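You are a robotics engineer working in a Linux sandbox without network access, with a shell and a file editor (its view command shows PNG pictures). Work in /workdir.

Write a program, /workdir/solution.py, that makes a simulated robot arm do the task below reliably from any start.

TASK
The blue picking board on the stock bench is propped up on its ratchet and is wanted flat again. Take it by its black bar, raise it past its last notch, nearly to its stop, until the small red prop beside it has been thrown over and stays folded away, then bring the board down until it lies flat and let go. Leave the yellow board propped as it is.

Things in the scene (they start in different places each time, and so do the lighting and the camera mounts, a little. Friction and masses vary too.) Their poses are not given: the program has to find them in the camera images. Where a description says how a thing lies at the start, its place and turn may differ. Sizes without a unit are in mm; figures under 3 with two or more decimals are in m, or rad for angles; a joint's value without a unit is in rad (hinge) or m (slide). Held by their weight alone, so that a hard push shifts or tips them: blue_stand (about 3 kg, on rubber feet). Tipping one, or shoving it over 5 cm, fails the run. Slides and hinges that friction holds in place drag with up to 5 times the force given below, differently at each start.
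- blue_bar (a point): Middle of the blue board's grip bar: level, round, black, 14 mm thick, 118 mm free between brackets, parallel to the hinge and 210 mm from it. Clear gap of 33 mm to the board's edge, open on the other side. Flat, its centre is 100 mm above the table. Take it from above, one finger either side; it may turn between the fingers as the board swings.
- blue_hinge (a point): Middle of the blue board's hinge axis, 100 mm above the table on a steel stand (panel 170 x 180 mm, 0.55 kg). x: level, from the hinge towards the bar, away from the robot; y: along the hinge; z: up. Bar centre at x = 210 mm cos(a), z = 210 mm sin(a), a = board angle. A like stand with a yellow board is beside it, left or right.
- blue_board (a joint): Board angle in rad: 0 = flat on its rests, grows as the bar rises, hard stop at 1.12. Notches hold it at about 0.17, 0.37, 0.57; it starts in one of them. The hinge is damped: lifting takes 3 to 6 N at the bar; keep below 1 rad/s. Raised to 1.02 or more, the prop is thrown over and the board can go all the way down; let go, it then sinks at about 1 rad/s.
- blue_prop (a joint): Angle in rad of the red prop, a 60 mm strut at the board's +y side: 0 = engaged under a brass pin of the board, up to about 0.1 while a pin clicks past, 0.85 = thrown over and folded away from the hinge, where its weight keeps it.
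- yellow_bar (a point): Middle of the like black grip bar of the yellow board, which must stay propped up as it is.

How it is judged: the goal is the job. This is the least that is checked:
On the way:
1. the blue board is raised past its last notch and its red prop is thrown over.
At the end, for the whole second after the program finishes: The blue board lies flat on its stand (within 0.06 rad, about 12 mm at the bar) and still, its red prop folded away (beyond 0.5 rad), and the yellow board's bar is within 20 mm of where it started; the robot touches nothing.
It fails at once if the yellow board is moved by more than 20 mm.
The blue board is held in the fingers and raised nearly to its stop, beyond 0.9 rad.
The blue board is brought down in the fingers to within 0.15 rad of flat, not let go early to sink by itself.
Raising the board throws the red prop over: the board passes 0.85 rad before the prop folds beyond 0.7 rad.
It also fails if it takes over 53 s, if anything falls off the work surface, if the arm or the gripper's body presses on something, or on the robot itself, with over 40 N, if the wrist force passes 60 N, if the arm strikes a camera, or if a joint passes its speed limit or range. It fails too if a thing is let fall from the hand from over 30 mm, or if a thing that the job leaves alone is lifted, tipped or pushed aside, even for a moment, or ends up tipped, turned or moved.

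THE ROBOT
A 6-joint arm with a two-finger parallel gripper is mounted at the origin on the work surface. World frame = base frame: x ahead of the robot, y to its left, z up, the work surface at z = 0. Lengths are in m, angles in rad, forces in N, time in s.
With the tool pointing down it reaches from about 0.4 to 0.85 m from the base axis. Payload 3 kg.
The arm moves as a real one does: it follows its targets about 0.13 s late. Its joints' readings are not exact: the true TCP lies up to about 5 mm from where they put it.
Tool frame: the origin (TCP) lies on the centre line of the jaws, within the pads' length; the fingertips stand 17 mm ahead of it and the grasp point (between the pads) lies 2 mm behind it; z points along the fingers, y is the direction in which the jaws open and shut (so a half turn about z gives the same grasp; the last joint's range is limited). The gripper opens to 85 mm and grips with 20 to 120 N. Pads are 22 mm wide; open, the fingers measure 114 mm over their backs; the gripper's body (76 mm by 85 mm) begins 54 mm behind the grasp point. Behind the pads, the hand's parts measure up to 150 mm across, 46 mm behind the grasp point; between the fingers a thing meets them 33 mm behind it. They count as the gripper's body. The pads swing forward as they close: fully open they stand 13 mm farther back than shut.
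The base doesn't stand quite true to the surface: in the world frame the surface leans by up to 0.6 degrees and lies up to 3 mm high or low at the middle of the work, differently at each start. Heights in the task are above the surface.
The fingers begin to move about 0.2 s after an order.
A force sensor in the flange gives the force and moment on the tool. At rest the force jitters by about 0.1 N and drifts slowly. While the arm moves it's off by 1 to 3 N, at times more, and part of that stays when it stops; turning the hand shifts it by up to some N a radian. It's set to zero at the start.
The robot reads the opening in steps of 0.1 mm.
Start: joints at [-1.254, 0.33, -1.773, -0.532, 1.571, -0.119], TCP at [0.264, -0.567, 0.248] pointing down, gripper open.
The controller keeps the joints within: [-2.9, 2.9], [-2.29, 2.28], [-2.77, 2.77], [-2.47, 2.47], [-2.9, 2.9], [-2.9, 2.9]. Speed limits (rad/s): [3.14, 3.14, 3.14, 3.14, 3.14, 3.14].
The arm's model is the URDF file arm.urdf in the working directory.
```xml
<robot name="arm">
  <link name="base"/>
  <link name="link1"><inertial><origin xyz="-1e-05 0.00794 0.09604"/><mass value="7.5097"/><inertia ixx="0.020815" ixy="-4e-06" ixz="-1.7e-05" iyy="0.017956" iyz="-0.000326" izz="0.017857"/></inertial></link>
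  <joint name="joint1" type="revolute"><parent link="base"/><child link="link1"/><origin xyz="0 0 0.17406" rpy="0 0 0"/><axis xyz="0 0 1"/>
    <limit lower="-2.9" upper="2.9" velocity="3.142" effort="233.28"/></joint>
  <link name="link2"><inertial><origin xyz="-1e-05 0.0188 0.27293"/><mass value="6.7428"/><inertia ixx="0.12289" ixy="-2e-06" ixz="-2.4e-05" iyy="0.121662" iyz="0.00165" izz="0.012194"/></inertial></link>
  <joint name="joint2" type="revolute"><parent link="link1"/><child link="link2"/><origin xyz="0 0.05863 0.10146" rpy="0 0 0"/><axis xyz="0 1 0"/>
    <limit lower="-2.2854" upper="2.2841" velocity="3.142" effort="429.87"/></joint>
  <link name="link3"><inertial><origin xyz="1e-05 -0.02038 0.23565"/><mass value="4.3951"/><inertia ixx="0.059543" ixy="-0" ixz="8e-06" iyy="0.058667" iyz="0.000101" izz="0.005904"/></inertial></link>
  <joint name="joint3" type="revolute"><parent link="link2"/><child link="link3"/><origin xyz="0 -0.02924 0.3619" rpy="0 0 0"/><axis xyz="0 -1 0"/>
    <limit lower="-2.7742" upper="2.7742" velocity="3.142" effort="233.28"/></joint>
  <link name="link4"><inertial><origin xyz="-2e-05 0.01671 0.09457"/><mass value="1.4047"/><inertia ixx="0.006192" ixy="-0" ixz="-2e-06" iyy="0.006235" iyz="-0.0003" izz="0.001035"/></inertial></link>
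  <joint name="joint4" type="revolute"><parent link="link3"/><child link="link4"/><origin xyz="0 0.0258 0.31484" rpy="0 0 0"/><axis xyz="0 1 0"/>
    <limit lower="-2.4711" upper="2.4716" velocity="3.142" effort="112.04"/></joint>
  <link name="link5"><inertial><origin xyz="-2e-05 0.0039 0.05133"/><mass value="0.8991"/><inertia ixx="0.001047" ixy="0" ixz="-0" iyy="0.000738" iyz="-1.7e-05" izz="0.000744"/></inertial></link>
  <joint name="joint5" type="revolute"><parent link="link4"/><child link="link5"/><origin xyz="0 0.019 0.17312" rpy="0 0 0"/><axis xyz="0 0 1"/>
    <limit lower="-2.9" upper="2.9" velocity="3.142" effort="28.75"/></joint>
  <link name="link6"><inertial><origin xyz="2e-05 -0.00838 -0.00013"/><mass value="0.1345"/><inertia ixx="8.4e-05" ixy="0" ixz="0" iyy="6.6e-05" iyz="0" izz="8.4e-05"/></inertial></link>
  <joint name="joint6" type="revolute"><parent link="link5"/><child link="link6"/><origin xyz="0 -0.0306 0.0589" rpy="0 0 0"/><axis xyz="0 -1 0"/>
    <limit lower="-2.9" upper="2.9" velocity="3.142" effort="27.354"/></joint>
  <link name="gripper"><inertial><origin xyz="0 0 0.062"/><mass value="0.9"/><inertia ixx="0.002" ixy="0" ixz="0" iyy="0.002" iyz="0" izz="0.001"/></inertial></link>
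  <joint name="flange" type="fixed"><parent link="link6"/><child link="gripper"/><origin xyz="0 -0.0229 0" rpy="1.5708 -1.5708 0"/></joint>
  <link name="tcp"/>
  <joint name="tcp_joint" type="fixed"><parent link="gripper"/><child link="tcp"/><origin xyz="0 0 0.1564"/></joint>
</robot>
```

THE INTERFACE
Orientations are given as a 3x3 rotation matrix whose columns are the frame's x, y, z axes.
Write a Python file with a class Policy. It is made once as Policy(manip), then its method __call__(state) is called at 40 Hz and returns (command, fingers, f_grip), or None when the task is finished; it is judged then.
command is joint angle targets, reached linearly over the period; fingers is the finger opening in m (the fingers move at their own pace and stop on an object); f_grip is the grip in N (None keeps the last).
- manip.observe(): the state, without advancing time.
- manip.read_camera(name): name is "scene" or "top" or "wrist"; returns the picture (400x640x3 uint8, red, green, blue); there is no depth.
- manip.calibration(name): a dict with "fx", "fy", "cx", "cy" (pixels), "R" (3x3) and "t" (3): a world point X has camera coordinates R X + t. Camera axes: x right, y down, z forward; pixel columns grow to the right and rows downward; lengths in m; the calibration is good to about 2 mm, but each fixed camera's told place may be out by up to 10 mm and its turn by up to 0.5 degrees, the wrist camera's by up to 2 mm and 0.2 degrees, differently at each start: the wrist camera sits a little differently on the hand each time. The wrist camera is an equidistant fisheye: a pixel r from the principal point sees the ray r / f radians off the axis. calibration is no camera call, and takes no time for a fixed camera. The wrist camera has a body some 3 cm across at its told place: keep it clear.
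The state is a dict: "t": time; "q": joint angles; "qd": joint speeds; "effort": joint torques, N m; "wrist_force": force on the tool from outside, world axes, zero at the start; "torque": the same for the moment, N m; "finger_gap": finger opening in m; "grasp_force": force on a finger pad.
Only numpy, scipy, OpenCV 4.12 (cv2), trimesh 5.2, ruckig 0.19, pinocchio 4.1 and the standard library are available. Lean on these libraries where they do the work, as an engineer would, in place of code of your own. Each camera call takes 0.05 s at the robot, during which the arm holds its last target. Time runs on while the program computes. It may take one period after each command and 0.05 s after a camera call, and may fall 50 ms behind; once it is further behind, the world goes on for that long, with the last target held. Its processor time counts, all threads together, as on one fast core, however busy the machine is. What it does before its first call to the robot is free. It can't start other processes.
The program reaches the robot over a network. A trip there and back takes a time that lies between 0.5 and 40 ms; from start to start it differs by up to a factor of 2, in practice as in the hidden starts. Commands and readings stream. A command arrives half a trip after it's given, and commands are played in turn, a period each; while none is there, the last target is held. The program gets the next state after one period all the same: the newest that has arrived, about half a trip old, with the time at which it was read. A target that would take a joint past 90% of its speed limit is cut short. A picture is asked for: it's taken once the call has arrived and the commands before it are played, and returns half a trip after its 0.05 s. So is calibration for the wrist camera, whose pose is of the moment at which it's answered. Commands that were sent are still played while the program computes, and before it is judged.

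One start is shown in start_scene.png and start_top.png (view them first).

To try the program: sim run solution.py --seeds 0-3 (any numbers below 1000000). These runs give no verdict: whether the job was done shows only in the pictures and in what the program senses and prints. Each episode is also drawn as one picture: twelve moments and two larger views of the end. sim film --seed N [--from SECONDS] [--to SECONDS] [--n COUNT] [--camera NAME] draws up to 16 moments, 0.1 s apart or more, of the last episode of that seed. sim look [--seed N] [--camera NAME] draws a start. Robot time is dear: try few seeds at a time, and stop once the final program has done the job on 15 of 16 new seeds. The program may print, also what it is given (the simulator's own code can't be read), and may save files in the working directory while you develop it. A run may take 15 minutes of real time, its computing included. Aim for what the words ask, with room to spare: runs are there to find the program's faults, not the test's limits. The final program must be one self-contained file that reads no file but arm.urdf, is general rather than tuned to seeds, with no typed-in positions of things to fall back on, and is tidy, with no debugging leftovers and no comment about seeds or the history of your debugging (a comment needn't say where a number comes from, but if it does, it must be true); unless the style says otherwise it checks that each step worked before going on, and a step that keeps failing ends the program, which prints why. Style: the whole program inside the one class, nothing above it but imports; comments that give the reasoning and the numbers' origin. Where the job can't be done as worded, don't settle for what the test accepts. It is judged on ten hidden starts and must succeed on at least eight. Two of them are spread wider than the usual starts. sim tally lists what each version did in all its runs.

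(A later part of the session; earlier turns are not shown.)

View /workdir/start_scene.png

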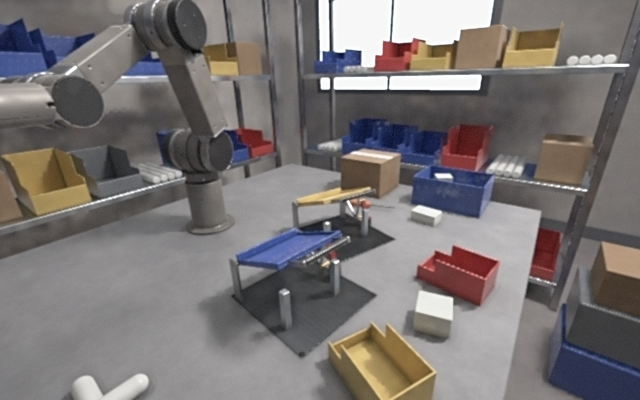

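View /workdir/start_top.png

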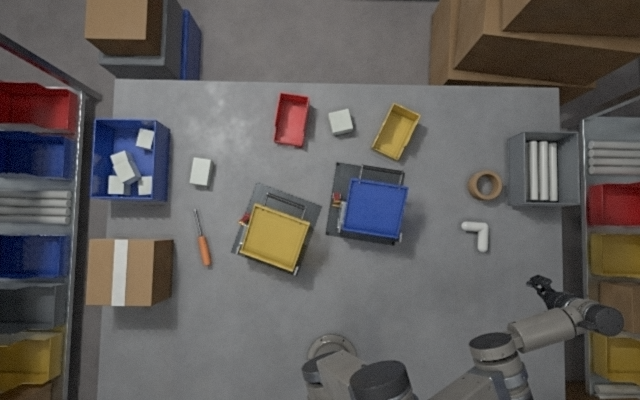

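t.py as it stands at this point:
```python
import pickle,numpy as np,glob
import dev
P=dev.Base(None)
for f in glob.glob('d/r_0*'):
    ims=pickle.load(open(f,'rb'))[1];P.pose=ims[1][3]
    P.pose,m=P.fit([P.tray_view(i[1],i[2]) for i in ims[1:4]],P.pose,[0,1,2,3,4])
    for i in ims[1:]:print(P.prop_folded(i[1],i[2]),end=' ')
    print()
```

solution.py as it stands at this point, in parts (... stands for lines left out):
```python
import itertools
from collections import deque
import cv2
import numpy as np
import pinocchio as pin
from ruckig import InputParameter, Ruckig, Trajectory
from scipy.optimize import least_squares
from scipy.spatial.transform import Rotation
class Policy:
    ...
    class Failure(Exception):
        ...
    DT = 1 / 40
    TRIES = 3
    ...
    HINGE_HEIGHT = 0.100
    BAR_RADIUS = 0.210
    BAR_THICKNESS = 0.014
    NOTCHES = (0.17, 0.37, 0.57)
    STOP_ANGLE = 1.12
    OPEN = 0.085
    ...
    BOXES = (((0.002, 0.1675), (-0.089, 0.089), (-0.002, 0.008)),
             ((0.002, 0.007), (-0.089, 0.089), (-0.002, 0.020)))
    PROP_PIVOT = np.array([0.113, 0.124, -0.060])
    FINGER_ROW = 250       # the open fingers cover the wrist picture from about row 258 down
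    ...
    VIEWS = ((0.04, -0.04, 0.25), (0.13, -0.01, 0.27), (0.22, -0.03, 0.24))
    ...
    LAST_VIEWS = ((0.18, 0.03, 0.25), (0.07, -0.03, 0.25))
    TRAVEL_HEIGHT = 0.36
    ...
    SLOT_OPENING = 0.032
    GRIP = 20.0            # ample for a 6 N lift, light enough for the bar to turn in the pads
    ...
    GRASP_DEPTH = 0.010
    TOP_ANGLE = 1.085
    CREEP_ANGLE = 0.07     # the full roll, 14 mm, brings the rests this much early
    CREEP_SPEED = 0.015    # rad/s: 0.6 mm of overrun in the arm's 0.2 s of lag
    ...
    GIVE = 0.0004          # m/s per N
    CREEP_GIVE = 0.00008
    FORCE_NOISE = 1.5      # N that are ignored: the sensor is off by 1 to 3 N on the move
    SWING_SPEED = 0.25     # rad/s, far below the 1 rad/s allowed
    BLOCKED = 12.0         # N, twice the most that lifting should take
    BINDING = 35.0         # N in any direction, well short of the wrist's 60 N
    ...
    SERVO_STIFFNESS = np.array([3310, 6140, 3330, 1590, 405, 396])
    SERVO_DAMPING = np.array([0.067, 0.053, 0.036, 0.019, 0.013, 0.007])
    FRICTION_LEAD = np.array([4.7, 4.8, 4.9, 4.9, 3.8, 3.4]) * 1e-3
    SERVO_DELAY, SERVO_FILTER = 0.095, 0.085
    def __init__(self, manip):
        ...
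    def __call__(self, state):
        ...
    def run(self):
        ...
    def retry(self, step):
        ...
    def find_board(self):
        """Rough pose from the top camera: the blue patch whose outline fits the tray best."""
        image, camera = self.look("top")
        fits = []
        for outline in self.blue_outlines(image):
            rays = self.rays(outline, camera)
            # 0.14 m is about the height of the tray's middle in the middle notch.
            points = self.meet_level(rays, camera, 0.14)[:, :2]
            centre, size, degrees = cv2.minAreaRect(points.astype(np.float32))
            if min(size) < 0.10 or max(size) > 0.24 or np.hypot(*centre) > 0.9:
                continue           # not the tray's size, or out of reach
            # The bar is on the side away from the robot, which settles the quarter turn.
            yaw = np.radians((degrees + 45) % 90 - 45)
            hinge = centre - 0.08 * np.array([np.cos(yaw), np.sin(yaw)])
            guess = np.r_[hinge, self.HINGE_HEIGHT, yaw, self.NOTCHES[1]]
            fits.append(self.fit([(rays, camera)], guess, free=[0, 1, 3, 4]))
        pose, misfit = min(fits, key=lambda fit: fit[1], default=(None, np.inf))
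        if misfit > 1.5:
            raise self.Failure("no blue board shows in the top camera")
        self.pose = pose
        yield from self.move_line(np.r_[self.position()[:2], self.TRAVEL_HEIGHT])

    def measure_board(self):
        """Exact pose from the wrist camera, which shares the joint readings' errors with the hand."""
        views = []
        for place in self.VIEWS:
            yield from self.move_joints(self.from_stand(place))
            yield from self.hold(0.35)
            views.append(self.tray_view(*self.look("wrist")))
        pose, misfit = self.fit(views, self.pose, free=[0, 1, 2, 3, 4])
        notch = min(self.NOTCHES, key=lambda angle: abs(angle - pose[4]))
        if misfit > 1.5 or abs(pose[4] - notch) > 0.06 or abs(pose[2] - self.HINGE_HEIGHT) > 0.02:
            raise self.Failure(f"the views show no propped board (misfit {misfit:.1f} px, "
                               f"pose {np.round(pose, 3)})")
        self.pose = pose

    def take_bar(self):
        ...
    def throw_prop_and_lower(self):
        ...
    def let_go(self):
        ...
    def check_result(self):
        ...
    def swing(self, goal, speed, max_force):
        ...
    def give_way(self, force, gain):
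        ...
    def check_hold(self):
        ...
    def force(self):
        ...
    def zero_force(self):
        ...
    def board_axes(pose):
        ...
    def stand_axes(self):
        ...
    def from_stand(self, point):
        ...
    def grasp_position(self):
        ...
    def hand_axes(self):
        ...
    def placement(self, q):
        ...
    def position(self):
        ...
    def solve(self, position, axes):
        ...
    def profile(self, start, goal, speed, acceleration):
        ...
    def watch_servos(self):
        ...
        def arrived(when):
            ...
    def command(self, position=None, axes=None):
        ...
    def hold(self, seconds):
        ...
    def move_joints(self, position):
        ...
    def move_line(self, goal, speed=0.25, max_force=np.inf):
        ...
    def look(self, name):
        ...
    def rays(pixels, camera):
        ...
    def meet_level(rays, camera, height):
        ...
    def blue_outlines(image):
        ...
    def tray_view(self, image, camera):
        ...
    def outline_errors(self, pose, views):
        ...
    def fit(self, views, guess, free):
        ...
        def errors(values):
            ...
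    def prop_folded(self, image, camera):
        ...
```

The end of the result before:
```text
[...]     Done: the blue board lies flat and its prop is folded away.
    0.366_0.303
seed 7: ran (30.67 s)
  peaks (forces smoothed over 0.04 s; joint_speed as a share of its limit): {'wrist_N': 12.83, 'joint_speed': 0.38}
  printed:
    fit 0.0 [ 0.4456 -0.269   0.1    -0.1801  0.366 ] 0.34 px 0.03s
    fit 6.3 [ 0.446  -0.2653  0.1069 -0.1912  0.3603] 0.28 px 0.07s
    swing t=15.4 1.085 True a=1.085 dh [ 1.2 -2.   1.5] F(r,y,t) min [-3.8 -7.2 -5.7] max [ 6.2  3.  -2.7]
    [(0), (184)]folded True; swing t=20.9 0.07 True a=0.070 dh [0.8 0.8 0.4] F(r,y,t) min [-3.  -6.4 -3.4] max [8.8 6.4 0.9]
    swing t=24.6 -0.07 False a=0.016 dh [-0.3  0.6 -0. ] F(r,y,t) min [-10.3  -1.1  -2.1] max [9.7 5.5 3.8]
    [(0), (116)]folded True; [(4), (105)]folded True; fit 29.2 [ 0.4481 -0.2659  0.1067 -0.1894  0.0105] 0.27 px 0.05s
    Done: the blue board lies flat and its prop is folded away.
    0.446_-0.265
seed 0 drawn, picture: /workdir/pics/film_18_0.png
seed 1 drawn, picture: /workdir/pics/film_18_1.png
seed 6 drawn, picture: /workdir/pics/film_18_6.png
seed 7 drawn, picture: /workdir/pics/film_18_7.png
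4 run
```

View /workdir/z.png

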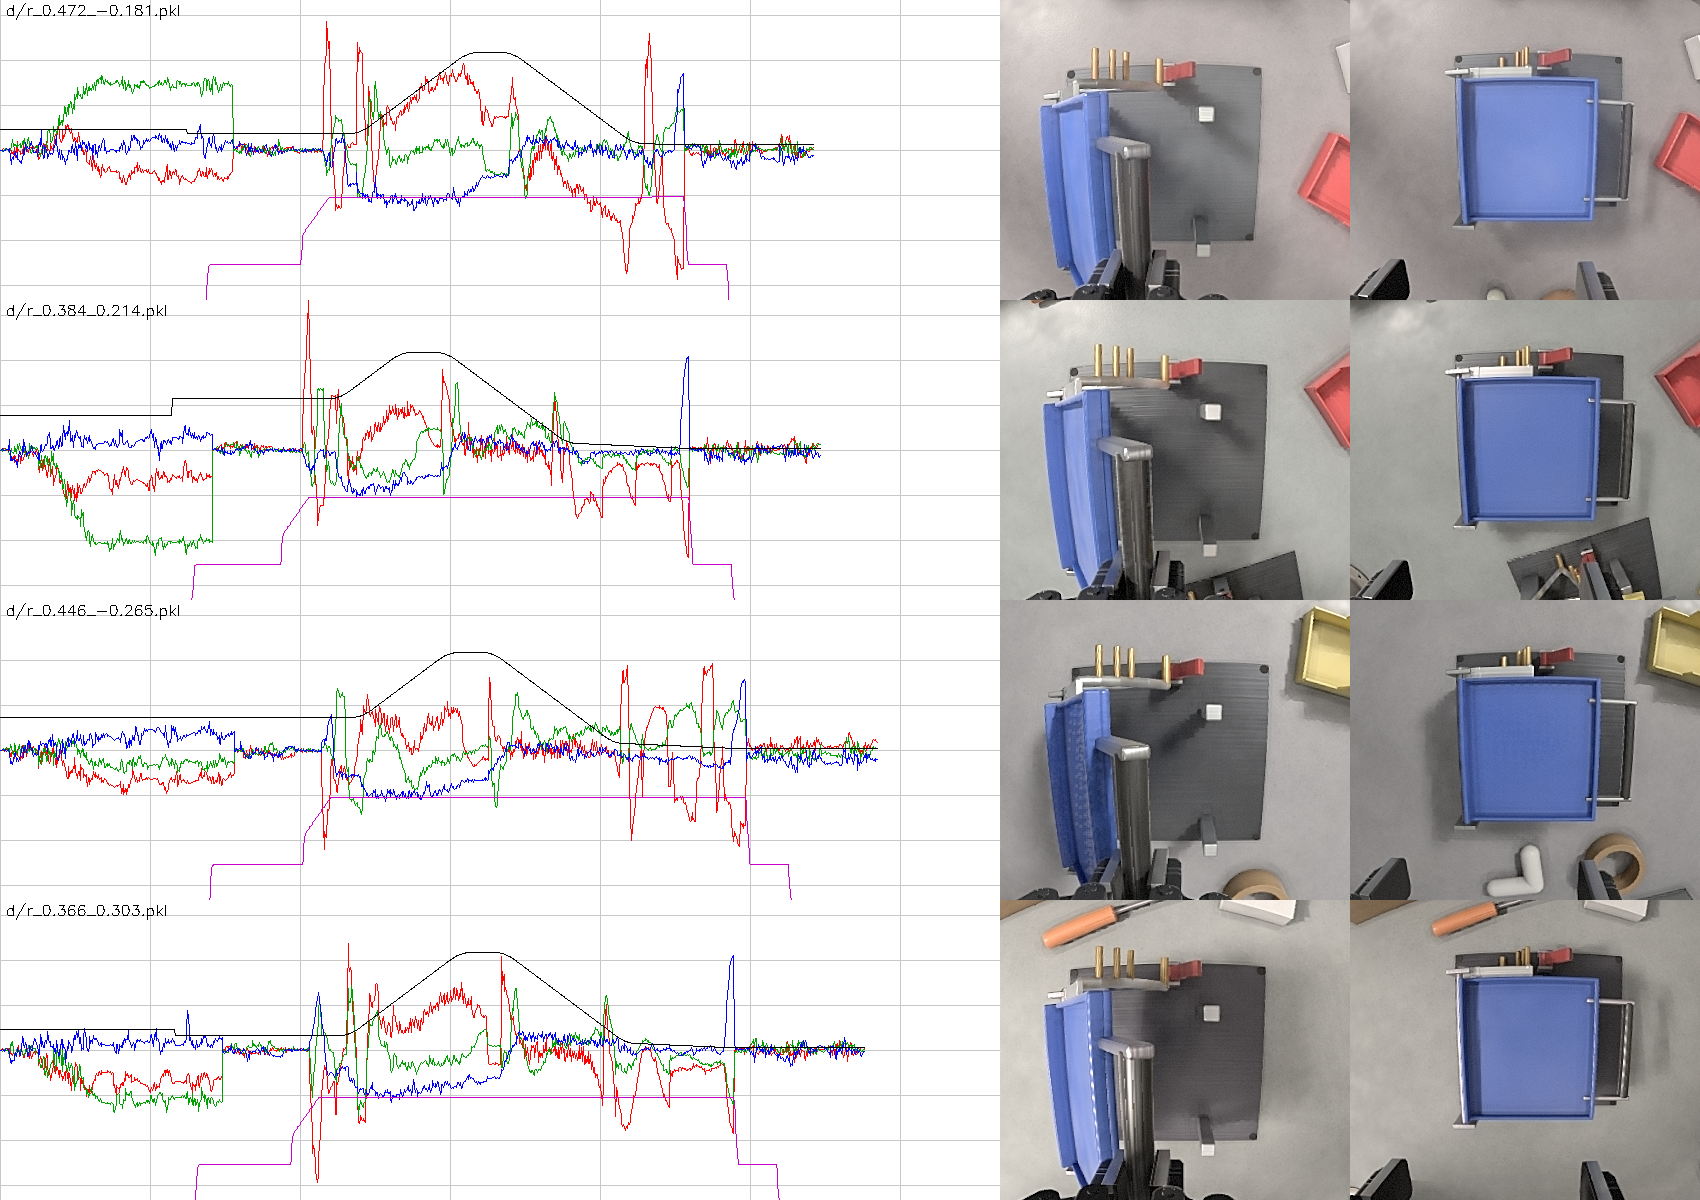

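```bash
cd /workdir; sed -i 's/self.HINGE_HEIGHT) > 0.02:/self.HINGE_HEIGHT) > 0.03:/; s/^        if misfit > 1.5:$/        if misfit > 2.5:/' solution.py; cat > t.py <<'E'
import numpy as np,itertools
from solution import Policy
P=Policy(None);lo=np.full(6,9.);hi=-lo
for x,y,yaw in itertools.product((.30,.36,.48,.54),(-.38,-.15,.15,.38),(-.55,0,.55)):
    P.q=np.array([-1.254,.33,-1.773,-.532,1.571,-.119]);P.pose=np.array([x,y,.107,yaw,0])
    pts=[('v',P.from_stand(v)) for v in P.VIEWS]
    for a in(.17,.6,1.12,0):P.pose[4]=a;pts.append((a,P.grasp_position()))
    for n,p in pts+[('l',P.from_stand(v)) for v in P.LAST_VIEWS]:
        try:P.q=P.solve(p,P.hand_axes());lo=np.minimum(lo,P.q);hi=np.maximum(hi,P.q)
        except P.Failure as e:print(x,y,yaw,n,e)
print(lo.round(2),hi.round(2))
E
python t.py; cat solution.py
```

```text
0.3 -0.38 0.55 v [ 0.355 -0.393  0.357] is out of reach
0.3 -0.38 0.55 v [ 0.416 -0.321  0.377] is out of reach
0.3 -0.38 0.55 v [ 0.503 -0.291  0.347] is out of reach
0.3 -0.38 0.55 0.17 [ 0.476 -0.272  0.133] is out of reach
0.3 -0.38 0.55 0.6 [ 0.448 -0.289  0.216] is out of reach
0.3 -0.38 0.55 1.12 [ 0.378 -0.332  0.286] is out of reach
0.3 -0.38 0.55 0 [ 0.479 -0.27   0.097] is out of reach
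0.3 -0.38 0.55 l [ 0.438 -0.26   0.357] is out of reach
0.3 -0.38 0.55 l [ 0.375 -0.369  0.357] is out of reach
0.3 -0.15 0.55 v [ 0.355 -0.163  0.357] is out of reach
0.3 -0.15 0.55 v [ 0.416 -0.091  0.377] is out of reach
0.3 -0.15 0.55 v [ 0.503 -0.061  0.347] is out of reach
0.3 -0.15 0.55 0.17 [ 0.476 -0.042  0.133] is out of reach
0.3 -0.15 0.55 0.6 [ 0.448 -0.059  0.216] is out of reach
0.3 -0.15 0.55 1.12 [ 0.378 -0.102  0.286] is out of reach
0.3 -0.15 0.55 0 [ 0.479 -0.04   0.097] is out of reach
0.3 -0.15 0.55 l [ 0.438 -0.03   0.357] is out of reach
0.3 -0.15 0.55 l [ 0.375 -0.139  0.357] is out of reach
0.3 0.15 0.55 v [0.355 0.137 0.357] is out of reach
0.3 0.15 0.55 v [0.416 0.209 0.377] is out of reach
0.3 0.15 0.55 v [0.503 0.239 0.347] is out of reach
0.3 0.15 0.55 0.17 [0.476 0.258 0.133] is out of reach
0.3 0.15 0.55 0.6 [0.448 0.241 0.216] is out of reach
0.3 0.15 0.55 1.12 [0.378 0.198 0.286] is out of reach
0.3 0.15 0.55 0 [0.479 0.26  0.097] is out of reach
0.3 0.15 0.55 l [0.438 0.27  0.357] is out of reach
0.3 0.15 0.55 l [0.375 0.161 0.357] is out of reach
0.3 0.38 0.55 v [0.355 0.367 0.357] is out of reach
0.3 0.38 0.55 v [0.416 0.439 0.377] is out of reach
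0.3 0.38 0.55 v [0.503 0.469 0.347] is out of reach
0.3 0.38 0.55 0.17 [0.476 0.488 0.133] is out of reach
0.3 0.38 0.55 0.6 [0.448 0.471 0.216] is out of reach
0.3 0.38 0.55 1.12 [0.378 0.428 0.286] is out of reach
0.3 0.38 0.55 0 [0.479 0.49  0.097] is out of reach
0.3 0.38 0.55 l [0.438 0.5   0.357] is out of reach
0.3 0.38 0.55 l [0.375 0.391 0.357] is out of reach
0.36 -0.38 0.55 v [ 0.415 -0.393  0.357] is out of reach
0.36 -0.38 0.55 v [ 0.476 -0.321  0.377] is out of reach
0.36 -0.38 0.55 v [ 0.563 -0.291  0.347] is out of reach
0.36 -0.38 0.55 0.17 [ 0.536 -0.272  0.133] is out of reach
0.36 -0.38 0.55 0.6 [ 0.508 -0.289  0.216] is out of reach
0.36 -0.38 0.55 1.12 [ 0.438 -0.332  0.286] is out of reach
0.36 -0.38 0.55 0 [ 0.539 -0.27   0.097] is out of reach
0.36 -0.38 0.55 l [ 0.498 -0.26   0.357] is out of reach
0.36 -0.38 0.55 l [ 0.435 -0.369  0.357] is out of reach
0.36 -0.15 0.55 v [ 0.415 -0.163  0.357] is out of reach
0.36 -0.15 0.55 v [ 0.476 -0.091  0.377] is out of reach
0.36 -0.15 0.55 v [ 0.563 -0.061  0.347] is out of reach
0.36 -0.15 0.55 0.17 [ 0.536 -0.042  0.133] is out of reach
0.36 -0.15 0.55 0.6 [ 0.508 -0.059  0.216] is out of reach
0.36 -0.15 0.55 1.12 [ 0.438 -0.102  0.286] is out of reach
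0.36 -0.15 0.55 0 [ 0.539 -0.04   0.097] is out of reach
0.36 -0.15 0.55 l [ 0.498 -0.03   0.357] is out of reach
0.36 -0.15 0.55 l [ 0.435 -0.139  0.357] is out of reach
0.36 0.15 0.55 v [0.415 0.137 0.357] is out of reach
0.36 0.15 0.55 v [0.476 0.209 0.377] is out of reach
0.36 0.15 0.55 v [0.563 0.239 0.347] is out of reach
0.36 0.15 0.55 0.17 [0.536 0.258 0.133] is out of reach
0.36 0.15 0.55 0.6 [0.508 0.241 0.216] is out of reach
0.36 0.15 0.55 1.12 [0.438 0.198 0.286] is out of reach
0.36 0.15 0.55 0 [0.539 0.26  0.097] is out of reach
0.36 0.15 0.55 l [0.498 0.27  0.357] is out of reach
0.36 0.15 0.55 l [0.435 0.161 0.357] is out of reach
0.36 0.38 0.55 v [0.415 0.367 0.357] is out of reach
0.36 0.38 0.55 v [0.476 0.439 0.377] is out of reach
0.36 0.38 0.55 v [0.563 0.469 0.347] is out of reach
0.36 0.38 0.55 0.17 [0.536 0.488 0.133] is out of reach
0.36 0.38 0.55 0.6 [0.508 0.471 0.216] is out of reach
0.36 0.38 0.55 1.12 [0.438 0.428 0.286] is out of reach
0.36 0.38 0.55 0 [0.539 0.49  0.097] is out of reach
0.36 0.38 0.55 l [0.498 0.5   0.357] is out of reach
0.36 0.38 0.55 l [0.435 0.391 0.357] is out of reach
0.48 -0.38 0.55 v [ 0.535 -0.393  0.357] is out of reach
0.48 -0.38 0.55 v [ 0.596 -0.321  0.377] is out of reach
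0.48 -0.38 0.55 v [ 0.683 -0.291  0.347] is out of reach
0.48 -0.38 0.55 0.17 [ 0.656 -0.272  0.133] is out of reach
0.48 -0.38 0.55 0.6 [ 0.628 -0.289  0.216] is out of reach
0.48 -0.38 0.55 1.12 [ 0.558 -0.332  0.286] is out of reach
0.48 -0.38 0.55 0 [ 0.659 -0.27   0.097] is out of reach
0.48 -0.38 0.55 l [ 0.618 -0.26   0.357] is out of reach
0.48 -0.38 0.55 l [ 0.555 -0.369  0.357] is out of reach
0.48 -0.15 0.55 v [ 0.535 -0.163  0.357] is out of reach
0.48 -0.15 0.55 v [ 0.596 -0.091  0.377] is out of reach
0.48 -0.15 0.55 v [ 0.683 -0.061  0.347] is out of reach
0.48 -0.15 0.55 0.17 [ 0.656 -0.042  0.133] is out of reach
0.48 -0.15 0.55 0.6 [ 0.628 -0.059  0.216] is out of reach
0.48 -0.15 0.55 1.12 [ 0.558 -0.102  0.286] is out of reach
0.48 -0.15 0.55 0 [ 0.659 -0.04   0.097] is out of reach
0.48 -0.15 0.55 l [ 0.618 -0.03   0.357] is out of reach
0.48 -0.15 0.55 l [ 0.555 -0.139  0.357] is out of reach
0.48 0.15 0.55 v [0.535 0.137 0.357] is out of reach
0.48 0.15 0.55 v [0.596 0.209 0.377] is out of reach
0.48 0.15 0.55 v [0.683 0.239 0.347] is out of reach
0.48 0.15 0.55 0.17 [0.656 0.258 0.133] is out of reach
0.48 0.15 0.55 0.6 [0.628 0.241 0.216] is out of reach
0.48 0.15 0.55 1.12 [0.558 0.198 0.286] is out of reach
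0.48 0.15 0.55 0 [0.659 0.26  0.097] is out of reach
0.48 0.15 0.55 l [0.618 0.27  0.357] is out of reach
0.48 0.15 0.55 l [0.555 0.161 0.357] is out of reach
0.48 0.38 0.55 v [0.535 0.367 0.357] is out of reach
0.48 0.38 0.55 v [0.596 0.439 0.377] is out of reach
0.48 0.38 0.55 v [0.683 0.469 0.347] is out of reach
0.48 0.38 0.55 0.17 [0.656 0.488 0.133] is out of reach
0.48 0.38 0.55 0.6 [0.628 0.471 0.216] is out of reach
0.48 0.38 0.55 1.12 [0.558 0.428 0.286] is out of reach
0.48 0.38 0.55 0 [0.659 0.49  0.097] is out of reach
0.48 0.38 0.55 l [0.618 0.5   0.357] is out of reach
0.48 0.38 0.55 l [0.555 0.391 0.357] is out of reach
0.54 -0.38 -0.55 v [ 0.712 -0.521  0.347] is out of reach
0.54 -0.38 0 v [ 0.76  -0.41   0.347] is out of reach
0.54 -0.38 0.55 v [ 0.595 -0.393  0.357] is out of reach
0.54 -0.38 0.55 v [ 0.656 -0.321  0.377] is out of reach
0.54 -0.38 0.55 v [ 0.743 -0.291  0.347] is out of reach
0.54 -0.38 0.55 0.17 [ 0.716 -0.272  0.133] is out of reach
0.54 -0.38 0.55 0.6 [ 0.688 -0.289  0.216] is out of reach
0.54 -0.38 0.55 1.12 [ 0.618 -0.332  0.286] is out of reach
0.54 -0.38 0.55 0 [ 0.719 -0.27   0.097] is out of reach
0.54 -0.38 0.55 l [ 0.678 -0.26   0.357] is out of reach
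0.54 -0.38 0.55 l [ 0.615 -0.369  0.357] is out of reach
0.54 -0.15 0.55 v [ 0.595 -0.163  0.357] is out of reach
0.54 -0.15 0.55 v [ 0.656 -0.091  0.377] is out of reach
0.54 -0.15 0.55 v [ 0.743 -0.061  0.347] is out of reach
0.54 -0.15 0.55 0.17 [ 0.716 -0.042  0.133] is out of reach
0.54 -0.15 0.55 0.6 [ 0.688 -0.059  0.216] is out of reach
0.54 -0.15 0.55 1.12 [ 0.618 -0.102  0.286] is out of reach
0.54 -0.15 0.55 0 [ 0.719 -0.04   0.097] is out of reach
0.54 -0.15 0.55 l [ 0.678 -0.03   0.357] is out of reach
0.54 -0.15 0.55 l [ 0.615 -0.139  0.357] is out of reach
0.54 0.15 0.55 v [0.595 0.137 0.357] is out of reach
0.54 0.15 0.55 v [0.656 0.209 0.377] is out of reach
0.54 0.15 0.55 v [0.743 0.239 0.347] is out of reach
0.54 0.15 0.55 0.17 [0.716 0.258 0.133] is out of reach
0.54 0.15 0.55 0.6 [0.688 0.241 0.216] is out of reach
0.54 0.15 0.55 1.12 [0.618 0.198 0.286] is out of reach
0.54 0.15 0.55 0 [0.719 0.26  0.097] is out of reach
0.54 0.15 0.55 l [0.678 0.27  0.357] is out of reach
0.54 0.15 0.55 l [0.615 0.161 0.357] is out of reach
0.54 0.38 0.55 v [0.595 0.367 0.357] is out of reach
0.54 0.38 0.55 v [0.656 0.439 0.377] is out of reach
0.54 0.38 0.55 v [0.743 0.469 0.347] is out of reach
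0.54 0.38 0.55 0.17 [0.716 0.488 0.133] is out of reach
0.54 0.38 0.55 0.6 [0.688 0.471 0.216] is out of reach
0.54 0.38 0.55 1.12 [0.618 0.428 0.286] is out of reach
0.54 0.38 0.55 0 [0.719 0.49  0.097] is out of reach
0.54 0.38 0.55 l [0.678 0.5   0.357] is out of reach
0.54 0.38 0.55 l [0.615 0.391 0.357] is out of reach
[-1.09 -0.68 -2.41 -1.26  1.57 -2.6 ] [ 0.64  1.2  -0.27  0.3   1.57 -0.38]
import itertools
from collections import deque

import cv2
import numpy as np
import pinocchio as pin
from ruckig import InputParameter, Ruckig, Trajectory
from scipy.optimize import least_squares
from scipy.spatial.transform import Rotation


class Policy:
    """Lay the blue picking board flat.

    The top camera finds the board and three wrist views fix its hinge and angle. The hand,
    pointing down throughout, takes the bar, swings it up until the prop is seen folded, lowers
    it until the rests are felt, lets go, and looks at the result.

    Each step is a generator of commands. A board pose is (hinge x, y, z, yaw, board angle);
    the "stand frame" is the task's hinge frame.
    """

    class Failure(Exception):
        """A step did not work; the message says why."""

    DT = 1 / 40
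    TRIES = 3

    # From the task description.
    HINGE_HEIGHT = 0.100
    BAR_RADIUS = 0.210
    BAR_THICKNESS = 0.014
    NOTCHES = (0.17, 0.37, 0.57)
    STOP_ANGLE = 1.12
    OPEN = 0.085

    # Measured from wrist pictures: the blue tray and the taller lip along its hinge, as
    # (x, y, z) ranges in the board's frame, and the prop's pivot in the stand frame.
    BOXES = (((0.002, 0.1675), (-0.089, 0.089), (-0.002, 0.008)),
             ((0.002, 0.007), (-0.089, 0.089), (-0.002, 0.020)))
    PROP_PIVOT = np.array([0.113, 0.124, -0.060])
    FINGER_ROW = 250       # the open fingers cover the wrist picture from about row 258 down

    # TCP places in the stand frame from which the whole tray shows above the fingers. They lie
    # up to 0.18 m apart for depth, and the fingertips pass 0.1 m over a bar in the highest notch.
    VIEWS = ((0.04, -0.04, 0.25), (0.13, -0.01, 0.27), (0.22, -0.03, 0.24))
    # The first of these puts the camera right over the prop, where the flat tray cannot hide it.
    LAST_VIEWS = ((0.18, 0.03, 0.25), (0.07, -0.03, 0.25))
    TRAVEL_HEIGHT = 0.36

    # A finger is 14.5 mm thick, so this opening centres it in the 33 mm gap: 9 mm either side.
    SLOT_OPENING = 0.032
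    GRIP = 20.0            # ample for a 6 N lift, light enough for the bar to turn in the pads

    # Turning under load, the bar rolls towards the fingertips, by up to its 7 mm radius per rad.
    # So it is taken 8 mm deeper than the grasp point (which lies 2 mm behind the TCP), and the
    # board trails the hand by about 0.015 rad at the top: aiming at 1.085 puts it midway between
    # throwing the prop (1.02) and the stop. For the same reason flat is found by touch.
    GRASP_DEPTH = 0.010
    TOP_ANGLE = 1.085
    CREEP_ANGLE = 0.07     # the full roll, 14 mm, brings the rests this much early
    CREEP_SPEED = 0.015    # rad/s: 0.6 mm of overrun in the arm's 0.2 s of lag

    # The stand is held only by its weight, so the hand gives way to forces that do not turn
    # the board. The gain is low because the arm is stiff and answers about 0.2 s late; it is
    # lower still when creeping, where joints on the edge of sticking would make it hunt.
    GIVE = 0.0004          # m/s per N
    CREEP_GIVE = 0.00008
    FORCE_NOISE = 1.5      # N that are ignored: the sensor is off by 1 to 3 N on the move
    SWING_SPEED = 0.25     # rad/s, far below the 1 rad/s allowed
    BLOCKED = 12.0         # N, twice the most that lifting should take
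    BINDING = 35.0         # N in any direction, well short of the wrist's 60 N

    # The joint servos, identified from slow reversals in free air: stiffness in N m/rad, damping
    # as a time, friction as the target lead in rad that overcomes it, and the lag of the target
    # (a dead time, network included, then a first-order filter).
    SERVO_STIFFNESS = np.array([3310, 6140, 3330, 1590, 405, 396])
    SERVO_DAMPING = np.array([0.067, 0.053, 0.036, 0.019, 0.013, 0.007])
    FRICTION_LEAD = np.array([4.7, 4.8, 4.9, 4.9, 3.8, 3.4]) * 1e-3
    SERVO_DELAY, SERVO_FILTER = 0.095, 0.085

    def __init__(self, manip):
        self.manip = manip
        self.model = pin.buildModelFromUrdf("arm.urdf")
        self.data = self.model.createData()
        self.tcp = self.model.getFrameId("tcp")
        self.corners = [np.array(list(itertools.product(*box))) for box in self.BOXES]
        self.state = None
        self.q = None              # last joint target
        self.opening = self.OPEN   # last finger order
        self.pose = None           # current belief of the board pose
        self.tare = np.zeros(3)
        self.sent = deque(maxlen=40)   # (time, joint target) of the latest commands
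        self.reference = self.reference_time = None   # the target as the servos see it
        self.integral = np.zeros(6)
        self.heading = None        # each joint's direction of travel, -1 to 1, while on the bar
        self.steps = self.run()

    def __call__(self, state):
        self.state = state
        self.watch_servos()
        try:
            return next(self.steps, None)
        except self.Failure as failure:
            print(f"Stopped at {state['t']:.1f} s: {failure}")
            return None

    # ---------------------------------------------------------------- the job

    def run(self):
        self.q = np.array(self.state["q"])
        yield from self.retry(self.find_board)
        yield from self.retry(self.measure_board)
        yield from self.retry(self.take_bar)
        yield from self.retry(self.throw_prop_and_lower)
        yield from self.let_go()
        yield from self.retry(self.check_result)
        print("Done: the blue board lies flat and its prop is folded away.")

    def retry(self, step):
        """Run a step until it works; a step that fails leaves the hand fit to try again."""
        for attempt in range(1, self.TRIES + 1):
            try:
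                return (yield from step())
            except self.Failure as failure:
                print(f"{step.__name__}, try {attempt}: {failure}")
                yield from self.hold(0.2)
        raise self.Failure(f"{step.__name__} failed {self.TRIES} times")

    def find_board(self):
        """Rough pose from the top camera: the blue patch whose outline fits the tray best."""
        image, camera = self.look("top")
        fits = []
        for outline in self.blue_outlines(image):
            rays = self.rays(outline, camera)
            # 0.14 m is about the height of the tray's middle in the middle notch.
            points = self.meet_level(rays, camera, 0.14)[:, :2]
            centre, size, degrees = cv2.minAreaRect(points.astype(np.float32))
            if min(size) < 0.10 or max(size) > 0.24 or np.hypot(*centre) > 0.9:
                continue           # not the tray's size, or out of reach
            # The bar is on the side away from the robot, which settles the quarter turn.
            yaw = np.radians((degrees + 45) % 90 - 45)
            hinge = centre - 0.08 * np.array([np.cos(yaw), np.sin(yaw)])
< truncated lines 291-326 >
...elf.command(self.grasp_position())
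            self.check_hold()
        except self.Failure:
            yield from self.let_go()
            self.opening = self.OPEN
            yield from self.measure_board()
            raise

    def throw_prop_and_lower(self):
        """Raise the board nearly to its stop, see the prop folded, and set the board down."""
        yield from self.swing(self.TOP_ANGLE, self.SWING_SPEED, self.BLOCKED)
        if self.pose[4] < 1.0:
            raise self.Failure(f"the board would not rise past {self.pose[4]:.2f} rad")
        yield from self.hold(0.5)
        if not self.prop_folded(*self.look("wrist")):
            # Creep on, at most until the stop is felt. Whether the board then passes its
            # notches on the way down is the final test of the prop.
            yield from self.swing(self.STOP_ANGLE + 0.02, 2 * self.CREEP_SPEED, 9.0)
            yield from self.hold(0.3)
        # Going down takes next to no force until a notch or the rests carry the board.
        if (yield from self.swing(self.CREEP_ANGLE, self.SWING_SPEED, 9.0)):
            if (yield from self.swing(-self.CREEP_ANGLE, self.CREEP_SPEED, 4.0)):
                raise self.Failure("the board's rests were not felt")
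        elif self.pose[4] > 0.11:
            raise self.Failure(f"the board caught at {self.pose[4]:.2f} rad on the way down")

    def let_go(self):
        """Open no wider than the gap beside the bar allows, then leave straight up."""
        self.opening = self.SLOT_OPENING
        yield from self.hold(0.5)
        self.heading = None
        yield from self.move_line(self.position() + [0, 0, 0.07], speed=0.12)

    def check_result(self):
        """Look at the released board from two places, and at its prop."""
        self.opening = self.OPEN
        views, folded = [], False
        for place in self.LAST_VIEWS:
            yield from self.move_line(self.from_stand(place))
            yield from self.hold(0.35)
            image, camera = self.look("wrist")
            views.append(self.tray_view(image, camera))
            folded |= self.prop_folded(image, camera)
        pose, misfit = self.fit(views, self.pose, free=[0, 1, 2, 3, 4])
        if misfit > 1.5 or abs(pose[4]) > 0.06:
            raise self.Failure(f"the board is not seen flat ({pose[4]:.2f} rad, misfit {misfit:.1f} px)")
        if not folded:
            raise self.Failure("the prop is not seen folded")

    # ---------------------------------------------------------------- moving the board

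    def swing(self, goal, speed, max_force):
        """Turn the held board to an angle. False if it resisted with over max_force first."""
        sense = np.sign(goal - self.pose[4])
        give = self.GIVE if speed == self.SWING_SPEED else self.CREEP_GIVE
        for (angle,) in self.profile([self.pose[4]], [goal], speed, 0.35):
            self.check_hold()
            force = self.force()
            tangent = self.board_axes(self.pose)[:, 2]
            along = force @ tangent
            if -sense * along > max_force:
                return False
            if np.linalg.norm(force) > self.BINDING:
                raise self.Failure("the bar binds")
            self.give_way(force - along * tangent, give)
            self.pose[4] = angle
            yield self.command(self.grasp_position())
        return True

    def give_way(self, force, gain):
        """A force that does not turn the board means that the believed hinge is off: shift it."""
        size = np.linalg.norm(force)
        if size > self.FORCE_NOISE:
            self.pose[:3] += gain * self.DT * force * (1 - self.FORCE_NOISE / size)

    def check_hold(self):
        gap = self.state["finger_gap"]
        if abs(gap - self.BAR_THICKNESS) > 0.005:
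            raise self.Failure(f"the bar is not in the fingers (gap {gap * 1000:.1f} mm)")

    def force(self):
        return np.asarray(self.state["wrist_force"]) - self.tare

    def zero_force(self):
        """Come to rest and take the sensor's offset, which every move changes."""
        yield from self.hold(0.3)
        readings = []
        for command in self.hold(0.15):
            readings.append(self.state["wrist_force"])
            yield command
        self.tare = np.mean(readings, axis=0)

    # ---------------------------------------------------------------- geometry

    @staticmethod
    def board_axes(pose):
        return Rotation.from_euler("ZY", [pose[3], -pose[4]]).as_matrix()

    def stand_axes(self):
        return Rotation.from_euler("z", self.pose[3]).as_matrix()

    def from_stand(self, point):
        return self.pose[:3] + self.stand_axes() @ point

    def grasp_position(self):
        bar = self.pose[:3] + self.BAR_RADIUS * self.board_axes(self.pose)[:, 0]
        return bar - [0, 0, self.GRASP_DEPTH]

    def hand_axes(self):
        """Pointing down, jaws across the bar, the wrist camera on the prop's side."""
        return self.stand_axes() @ np.array([[0, 1, 0], [1, 0, 0], [0, 0, -1.0]])

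    # ---------------------------------------------------------------- moving the arm

    def placement(self, q):
        pin.framesForwardKinematics(self.model, self.data, q)
        return self.data.oMf[self.tcp].copy()

    def position(self):
        return self.placement(self.q).translation.copy()

    def solve(self, position, axes):
        """Joint angles for a TCP pose, by damped Newton steps from the last target."""
        q = self.q.copy()
        for _ in range(100):
            now = self.placement(q)
            error = np.r_[position - now.translation, pin.log3(axes @ now.rotation.T)]
            if np.linalg.norm(error) < 1e-6:
                if np.all(q > self.model.lowerPositionLimit + 0.05) and \
                        np.all(q < self.model.upperPositionLimit - 0.05):
                    return q
                break
            jacobian = pin.computeFrameJacobian(self.model, self.data, q, self.tcp,
                                                pin.LOCAL_WORLD_ALIGNED)
            step = jacobian.T @ np.linalg.solve(jacobian @ jacobian.T + 1e-5 * np.eye(6), error)
            q += step * min(1.0, 0.3 / np.abs(step).max())
        raise self.Failure(f"{np.round(position, 3)} is out of reach")

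    def profile(self, start, goal, speed, acceleration):
        """A smooth rest-to-rest move, one point per period."""
        n = len(start)
        request, path = InputParameter(n), Trajectory(n)
        request.current_position, request.target_position = list(start), list(goal)
        request.max_velocity = [speed] * n
        request.max_acceleration = [acceleration] * n
        request.max_jerk = [8 * acceleration] * n
        Ruckig(n).calculate(request, path)
        for t in np.arange(self.DT, path.duration + self.DT, self.DT):
            yield np.array(path.at_time(min(t, path.duration))[0])

    def watch_servos(self):
        """Read from the joint torques what the servos' integrators hold, as a target lead."""
        t, q = self.state["t"], np.asarray(self.state["q"])
        if not self.sent:
            self.reference, self.reference_time = q, t
            return
        times, targets = zip(*self.sent)

        def arrived(when):
            return np.array([np.interp(when - self.SERVO_DELAY, times, joint) for joint in zip(*targets)])

        elapsed = t - self.reference_time
        target = arrived(t - elapsed / 2)
        self.reference = target + (self.reference - target) * np.exp(-elapsed / self.SERVO_FILTER)
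        self.reference_time = t
        speed_error = (arrived(t) - self.reference) / self.SERVO_FILTER - self.state["qd"]
        torque = self.state["effort"] - pin.computeGeneralizedGravity(self.model, self.data, q)
        integral = torque / self.SERVO_STIFFNESS - (self.reference - q) - self.SERVO_DAMPING * speed_error
        self.integral += 0.3 * (integral - self.integral)   # smoothed over about three periods

    def command(self, position=None, axes=None):
        """The order for one period, with friction feed-forward while the hand is on the bar.

        Under contact force the servos' integrators pause, so a reversing joint sticks until its
        target is twice FRICTION_LEAD ahead. The joints would break free at different moments and
        wrench the stand. Each target is therefore led by what friction needs in the joint's
        direction of travel, less what its integrator already supplies.
        """
        before = self.q
        if position is not None:
            self.q = self.solve(position, self.hand_axes() if axes is None else axes)
        target = self.q.copy()
        if self.heading is not None:
            # A reversal counts in full after 0.4 mrad, so that sensor noise does not flip it.
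            self.heading = np.clip(self.heading + (self.q - before) / 0.0002, -1, 1)
            # Nine tenths of the friction: too much of it would make the joints hunt.
            limit = 2.5 * self.FRICTION_LEAD
            target += np.clip(0.9 * self.heading * self.FRICTION_LEAD - self.integral, -limit, limit)
        self.sent.append((self.state["t"], target))
        return target, self.opening, self.GRIP

    def hold(self, seconds):
        for _ in range(round(seconds / self.DT)):
            yield self.command()

    def move_joints(self, position):
        for self.q in self.profile(self.q, self.solve(position, self.hand_axes()), 1.2, 2.5):
            yield self.command()

    def move_line(self, goal, speed=0.25, max_force=np.inf):
        """Move the TCP straight, keeping the hand's turn."""
        start = self.placement(self.q)
        shift = goal - start.translation
        length = max(np.linalg.norm(shift), 1e-6)
        for (distance,) in self.profile([0.0], [length], speed, 0.6):
            if np.linalg.norm(self.force()) > max_force:
                raise self.Failure("the fingers met something on the way")
            yield self.command(start.translation + shift * distance / length, start.rotation)

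    # ---------------------------------------------------------------- seeing

    def look(self, name):
        image = self.manip.read_camera(name)
        camera = dict(self.manip.calibration(name), fisheye=name == "wrist")
        camera["origin"] = -camera["R"].T @ camera["t"]
        return image, camera

    @staticmethod
    def rays(pixels, camera):
        """Unit rays through pixels, in world axes."""
        xy = (pixels - [camera["cx"], camera["cy"]]) / [camera["fx"], camera["fy"]]
        radius = np.maximum(np.linalg.norm(xy, axis=1, keepdims=True), 1e-9)
        angle = radius if camera["fisheye"] else np.arctan(radius)
        return np.hstack([xy * np.sin(angle) / radius, np.cos(angle)]) @ camera["R"]

    @staticmethod
    def meet_level(rays, camera, height):
        return camera["origin"] + rays * (height - camera["origin"][2]) / rays[:, 2:]

    @staticmethod
    def blue_outlines(image):
        """Outlines of the large blue patches, as pixel coordinates.

        The cameras blur colour, so each patch is cut at half its own blueness: that keeps the
        edge in place whatever the lighting and however dark the background.
        """
        blueness = image[..., 2].astype(np.float32) - image[..., :2].mean(axis=2, dtype=np.float32)
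        _, labels, stats, _ = cv2.connectedComponentsWithStats((blueness > 30).astype(np.uint8))
        outlines = []
        for label in 1 + np.flatnonzero(stats[1:, cv2.CC_STAT_AREA] > 1000):
            patch = labels == label
            near = cv2.dilate(patch.astype(np.uint8), np.ones((5, 5), np.uint8))
            mask = near & (blueness > np.median(blueness[patch]) / 2)
            contours, _ = cv2.findContours(mask, cv2.RETR_EXTERNAL, cv2.CHAIN_APPROX_NONE)
            outlines.append(max(contours, key=cv2.contourArea)[:, 0])
        return outlines

    def tray_view(self, image, camera):
        """Rays along the outline of the blue patch that lies where the tray is expected."""
        middle = self.pose[:3] + 0.085 * self.board_axes(self.pose)[:, 0]
        for outline in self.blue_outlines(image):
            # Where the fingers or the picture's top edge cut the patch, the outline is not the tray's.
            outline = outline[(outline[:, 1] > 0) & (outline[:, 1] < self.FINGER_ROW)]
            if len(outline) > 200:
                centre = self.rays(outline.mean(axis=0, keepdims=True), camera)
                if np.linalg.norm(self.meet_level(centre, camera, middle[2]) - middle) < 0.07:
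                    return self.rays(outline[::2], camera), camera
        raise self.Failure("the wrist camera does not see the blue board")

    def outline_errors(self, pose, views):
        """How many pixels each outline ray passes outside the tray's silhouette."""
        axes, errors = self.board_axes(pose), []
        for rays, camera in views:
            outside = []
            for corners in self.corners:
                points = (corners @ axes.T + pose[:3] - camera["origin"]) @ camera["R"].T
                flat = (points[:, :2] / points[:, 2:]).astype(np.float32)
                hull = points[cv2.convexHull(flat, returnPoints=False)[:, 0]]
                normals = np.cross(np.roll(hull, -1, axis=0), hull) @ camera["R"]
                outside.append((rays @ normals.T / np.linalg.norm(normals, axis=1)).max(axis=1))
            # An outline pixel's centre lies half a pixel inside the true edge.
            errors.append(np.min(outside, axis=0) * camera["fx"] + 0.5)
        return np.concatenate(errors)

    def fit(self, views, guess, free):
        """The pose that best explains the outlines, and its median misfit in pixels."""
        pose = guess.copy()

        def errors(values):
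            pose[free] = values
            return self.outline_errors(pose, views)

        result = least_squares(errors, guess[free], loss="soft_l1", f_scale=0.5, ftol=1e-4,
                               x_scale=np.array([1, 1, 1, 10, 10])[free] * 0.01, max_nfev=40)
        return pose, np.median(np.abs(errors(result.x)))

    def prop_folded(self, image, camera):
        """Engaged, the red strut leans from its pivot towards the hinge; folded, away from it."""
        red, green, blue = cv2.split(image.astype(np.float32))
        # Brass is reddish too, but has far more green than blue.
        mask = (red - green > 0.2 * red + 8) & (green - blue < 0.4 * (red - green))
        rays = self.rays(np.argwhere(mask)[:, ::-1], camera)
        counts = []
        # Red pixels seen within 8 mm of a point 45 mm up the strut, for either lean.
        for lean in (-0.45, 0.40):
            spot = self.from_stand(self.PROP_PIVOT + 0.045 * np.array([np.sin(lean), 0, np.cos(lean)]))
            miss = np.linalg.norm(np.cross(rays, spot - camera["origin"]), axis=1)
            counts.append(np.count_nonzero(miss < 0.008))
        engaged, folded = counts
        return bool(folded > 20 + 2 * engaged)
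```

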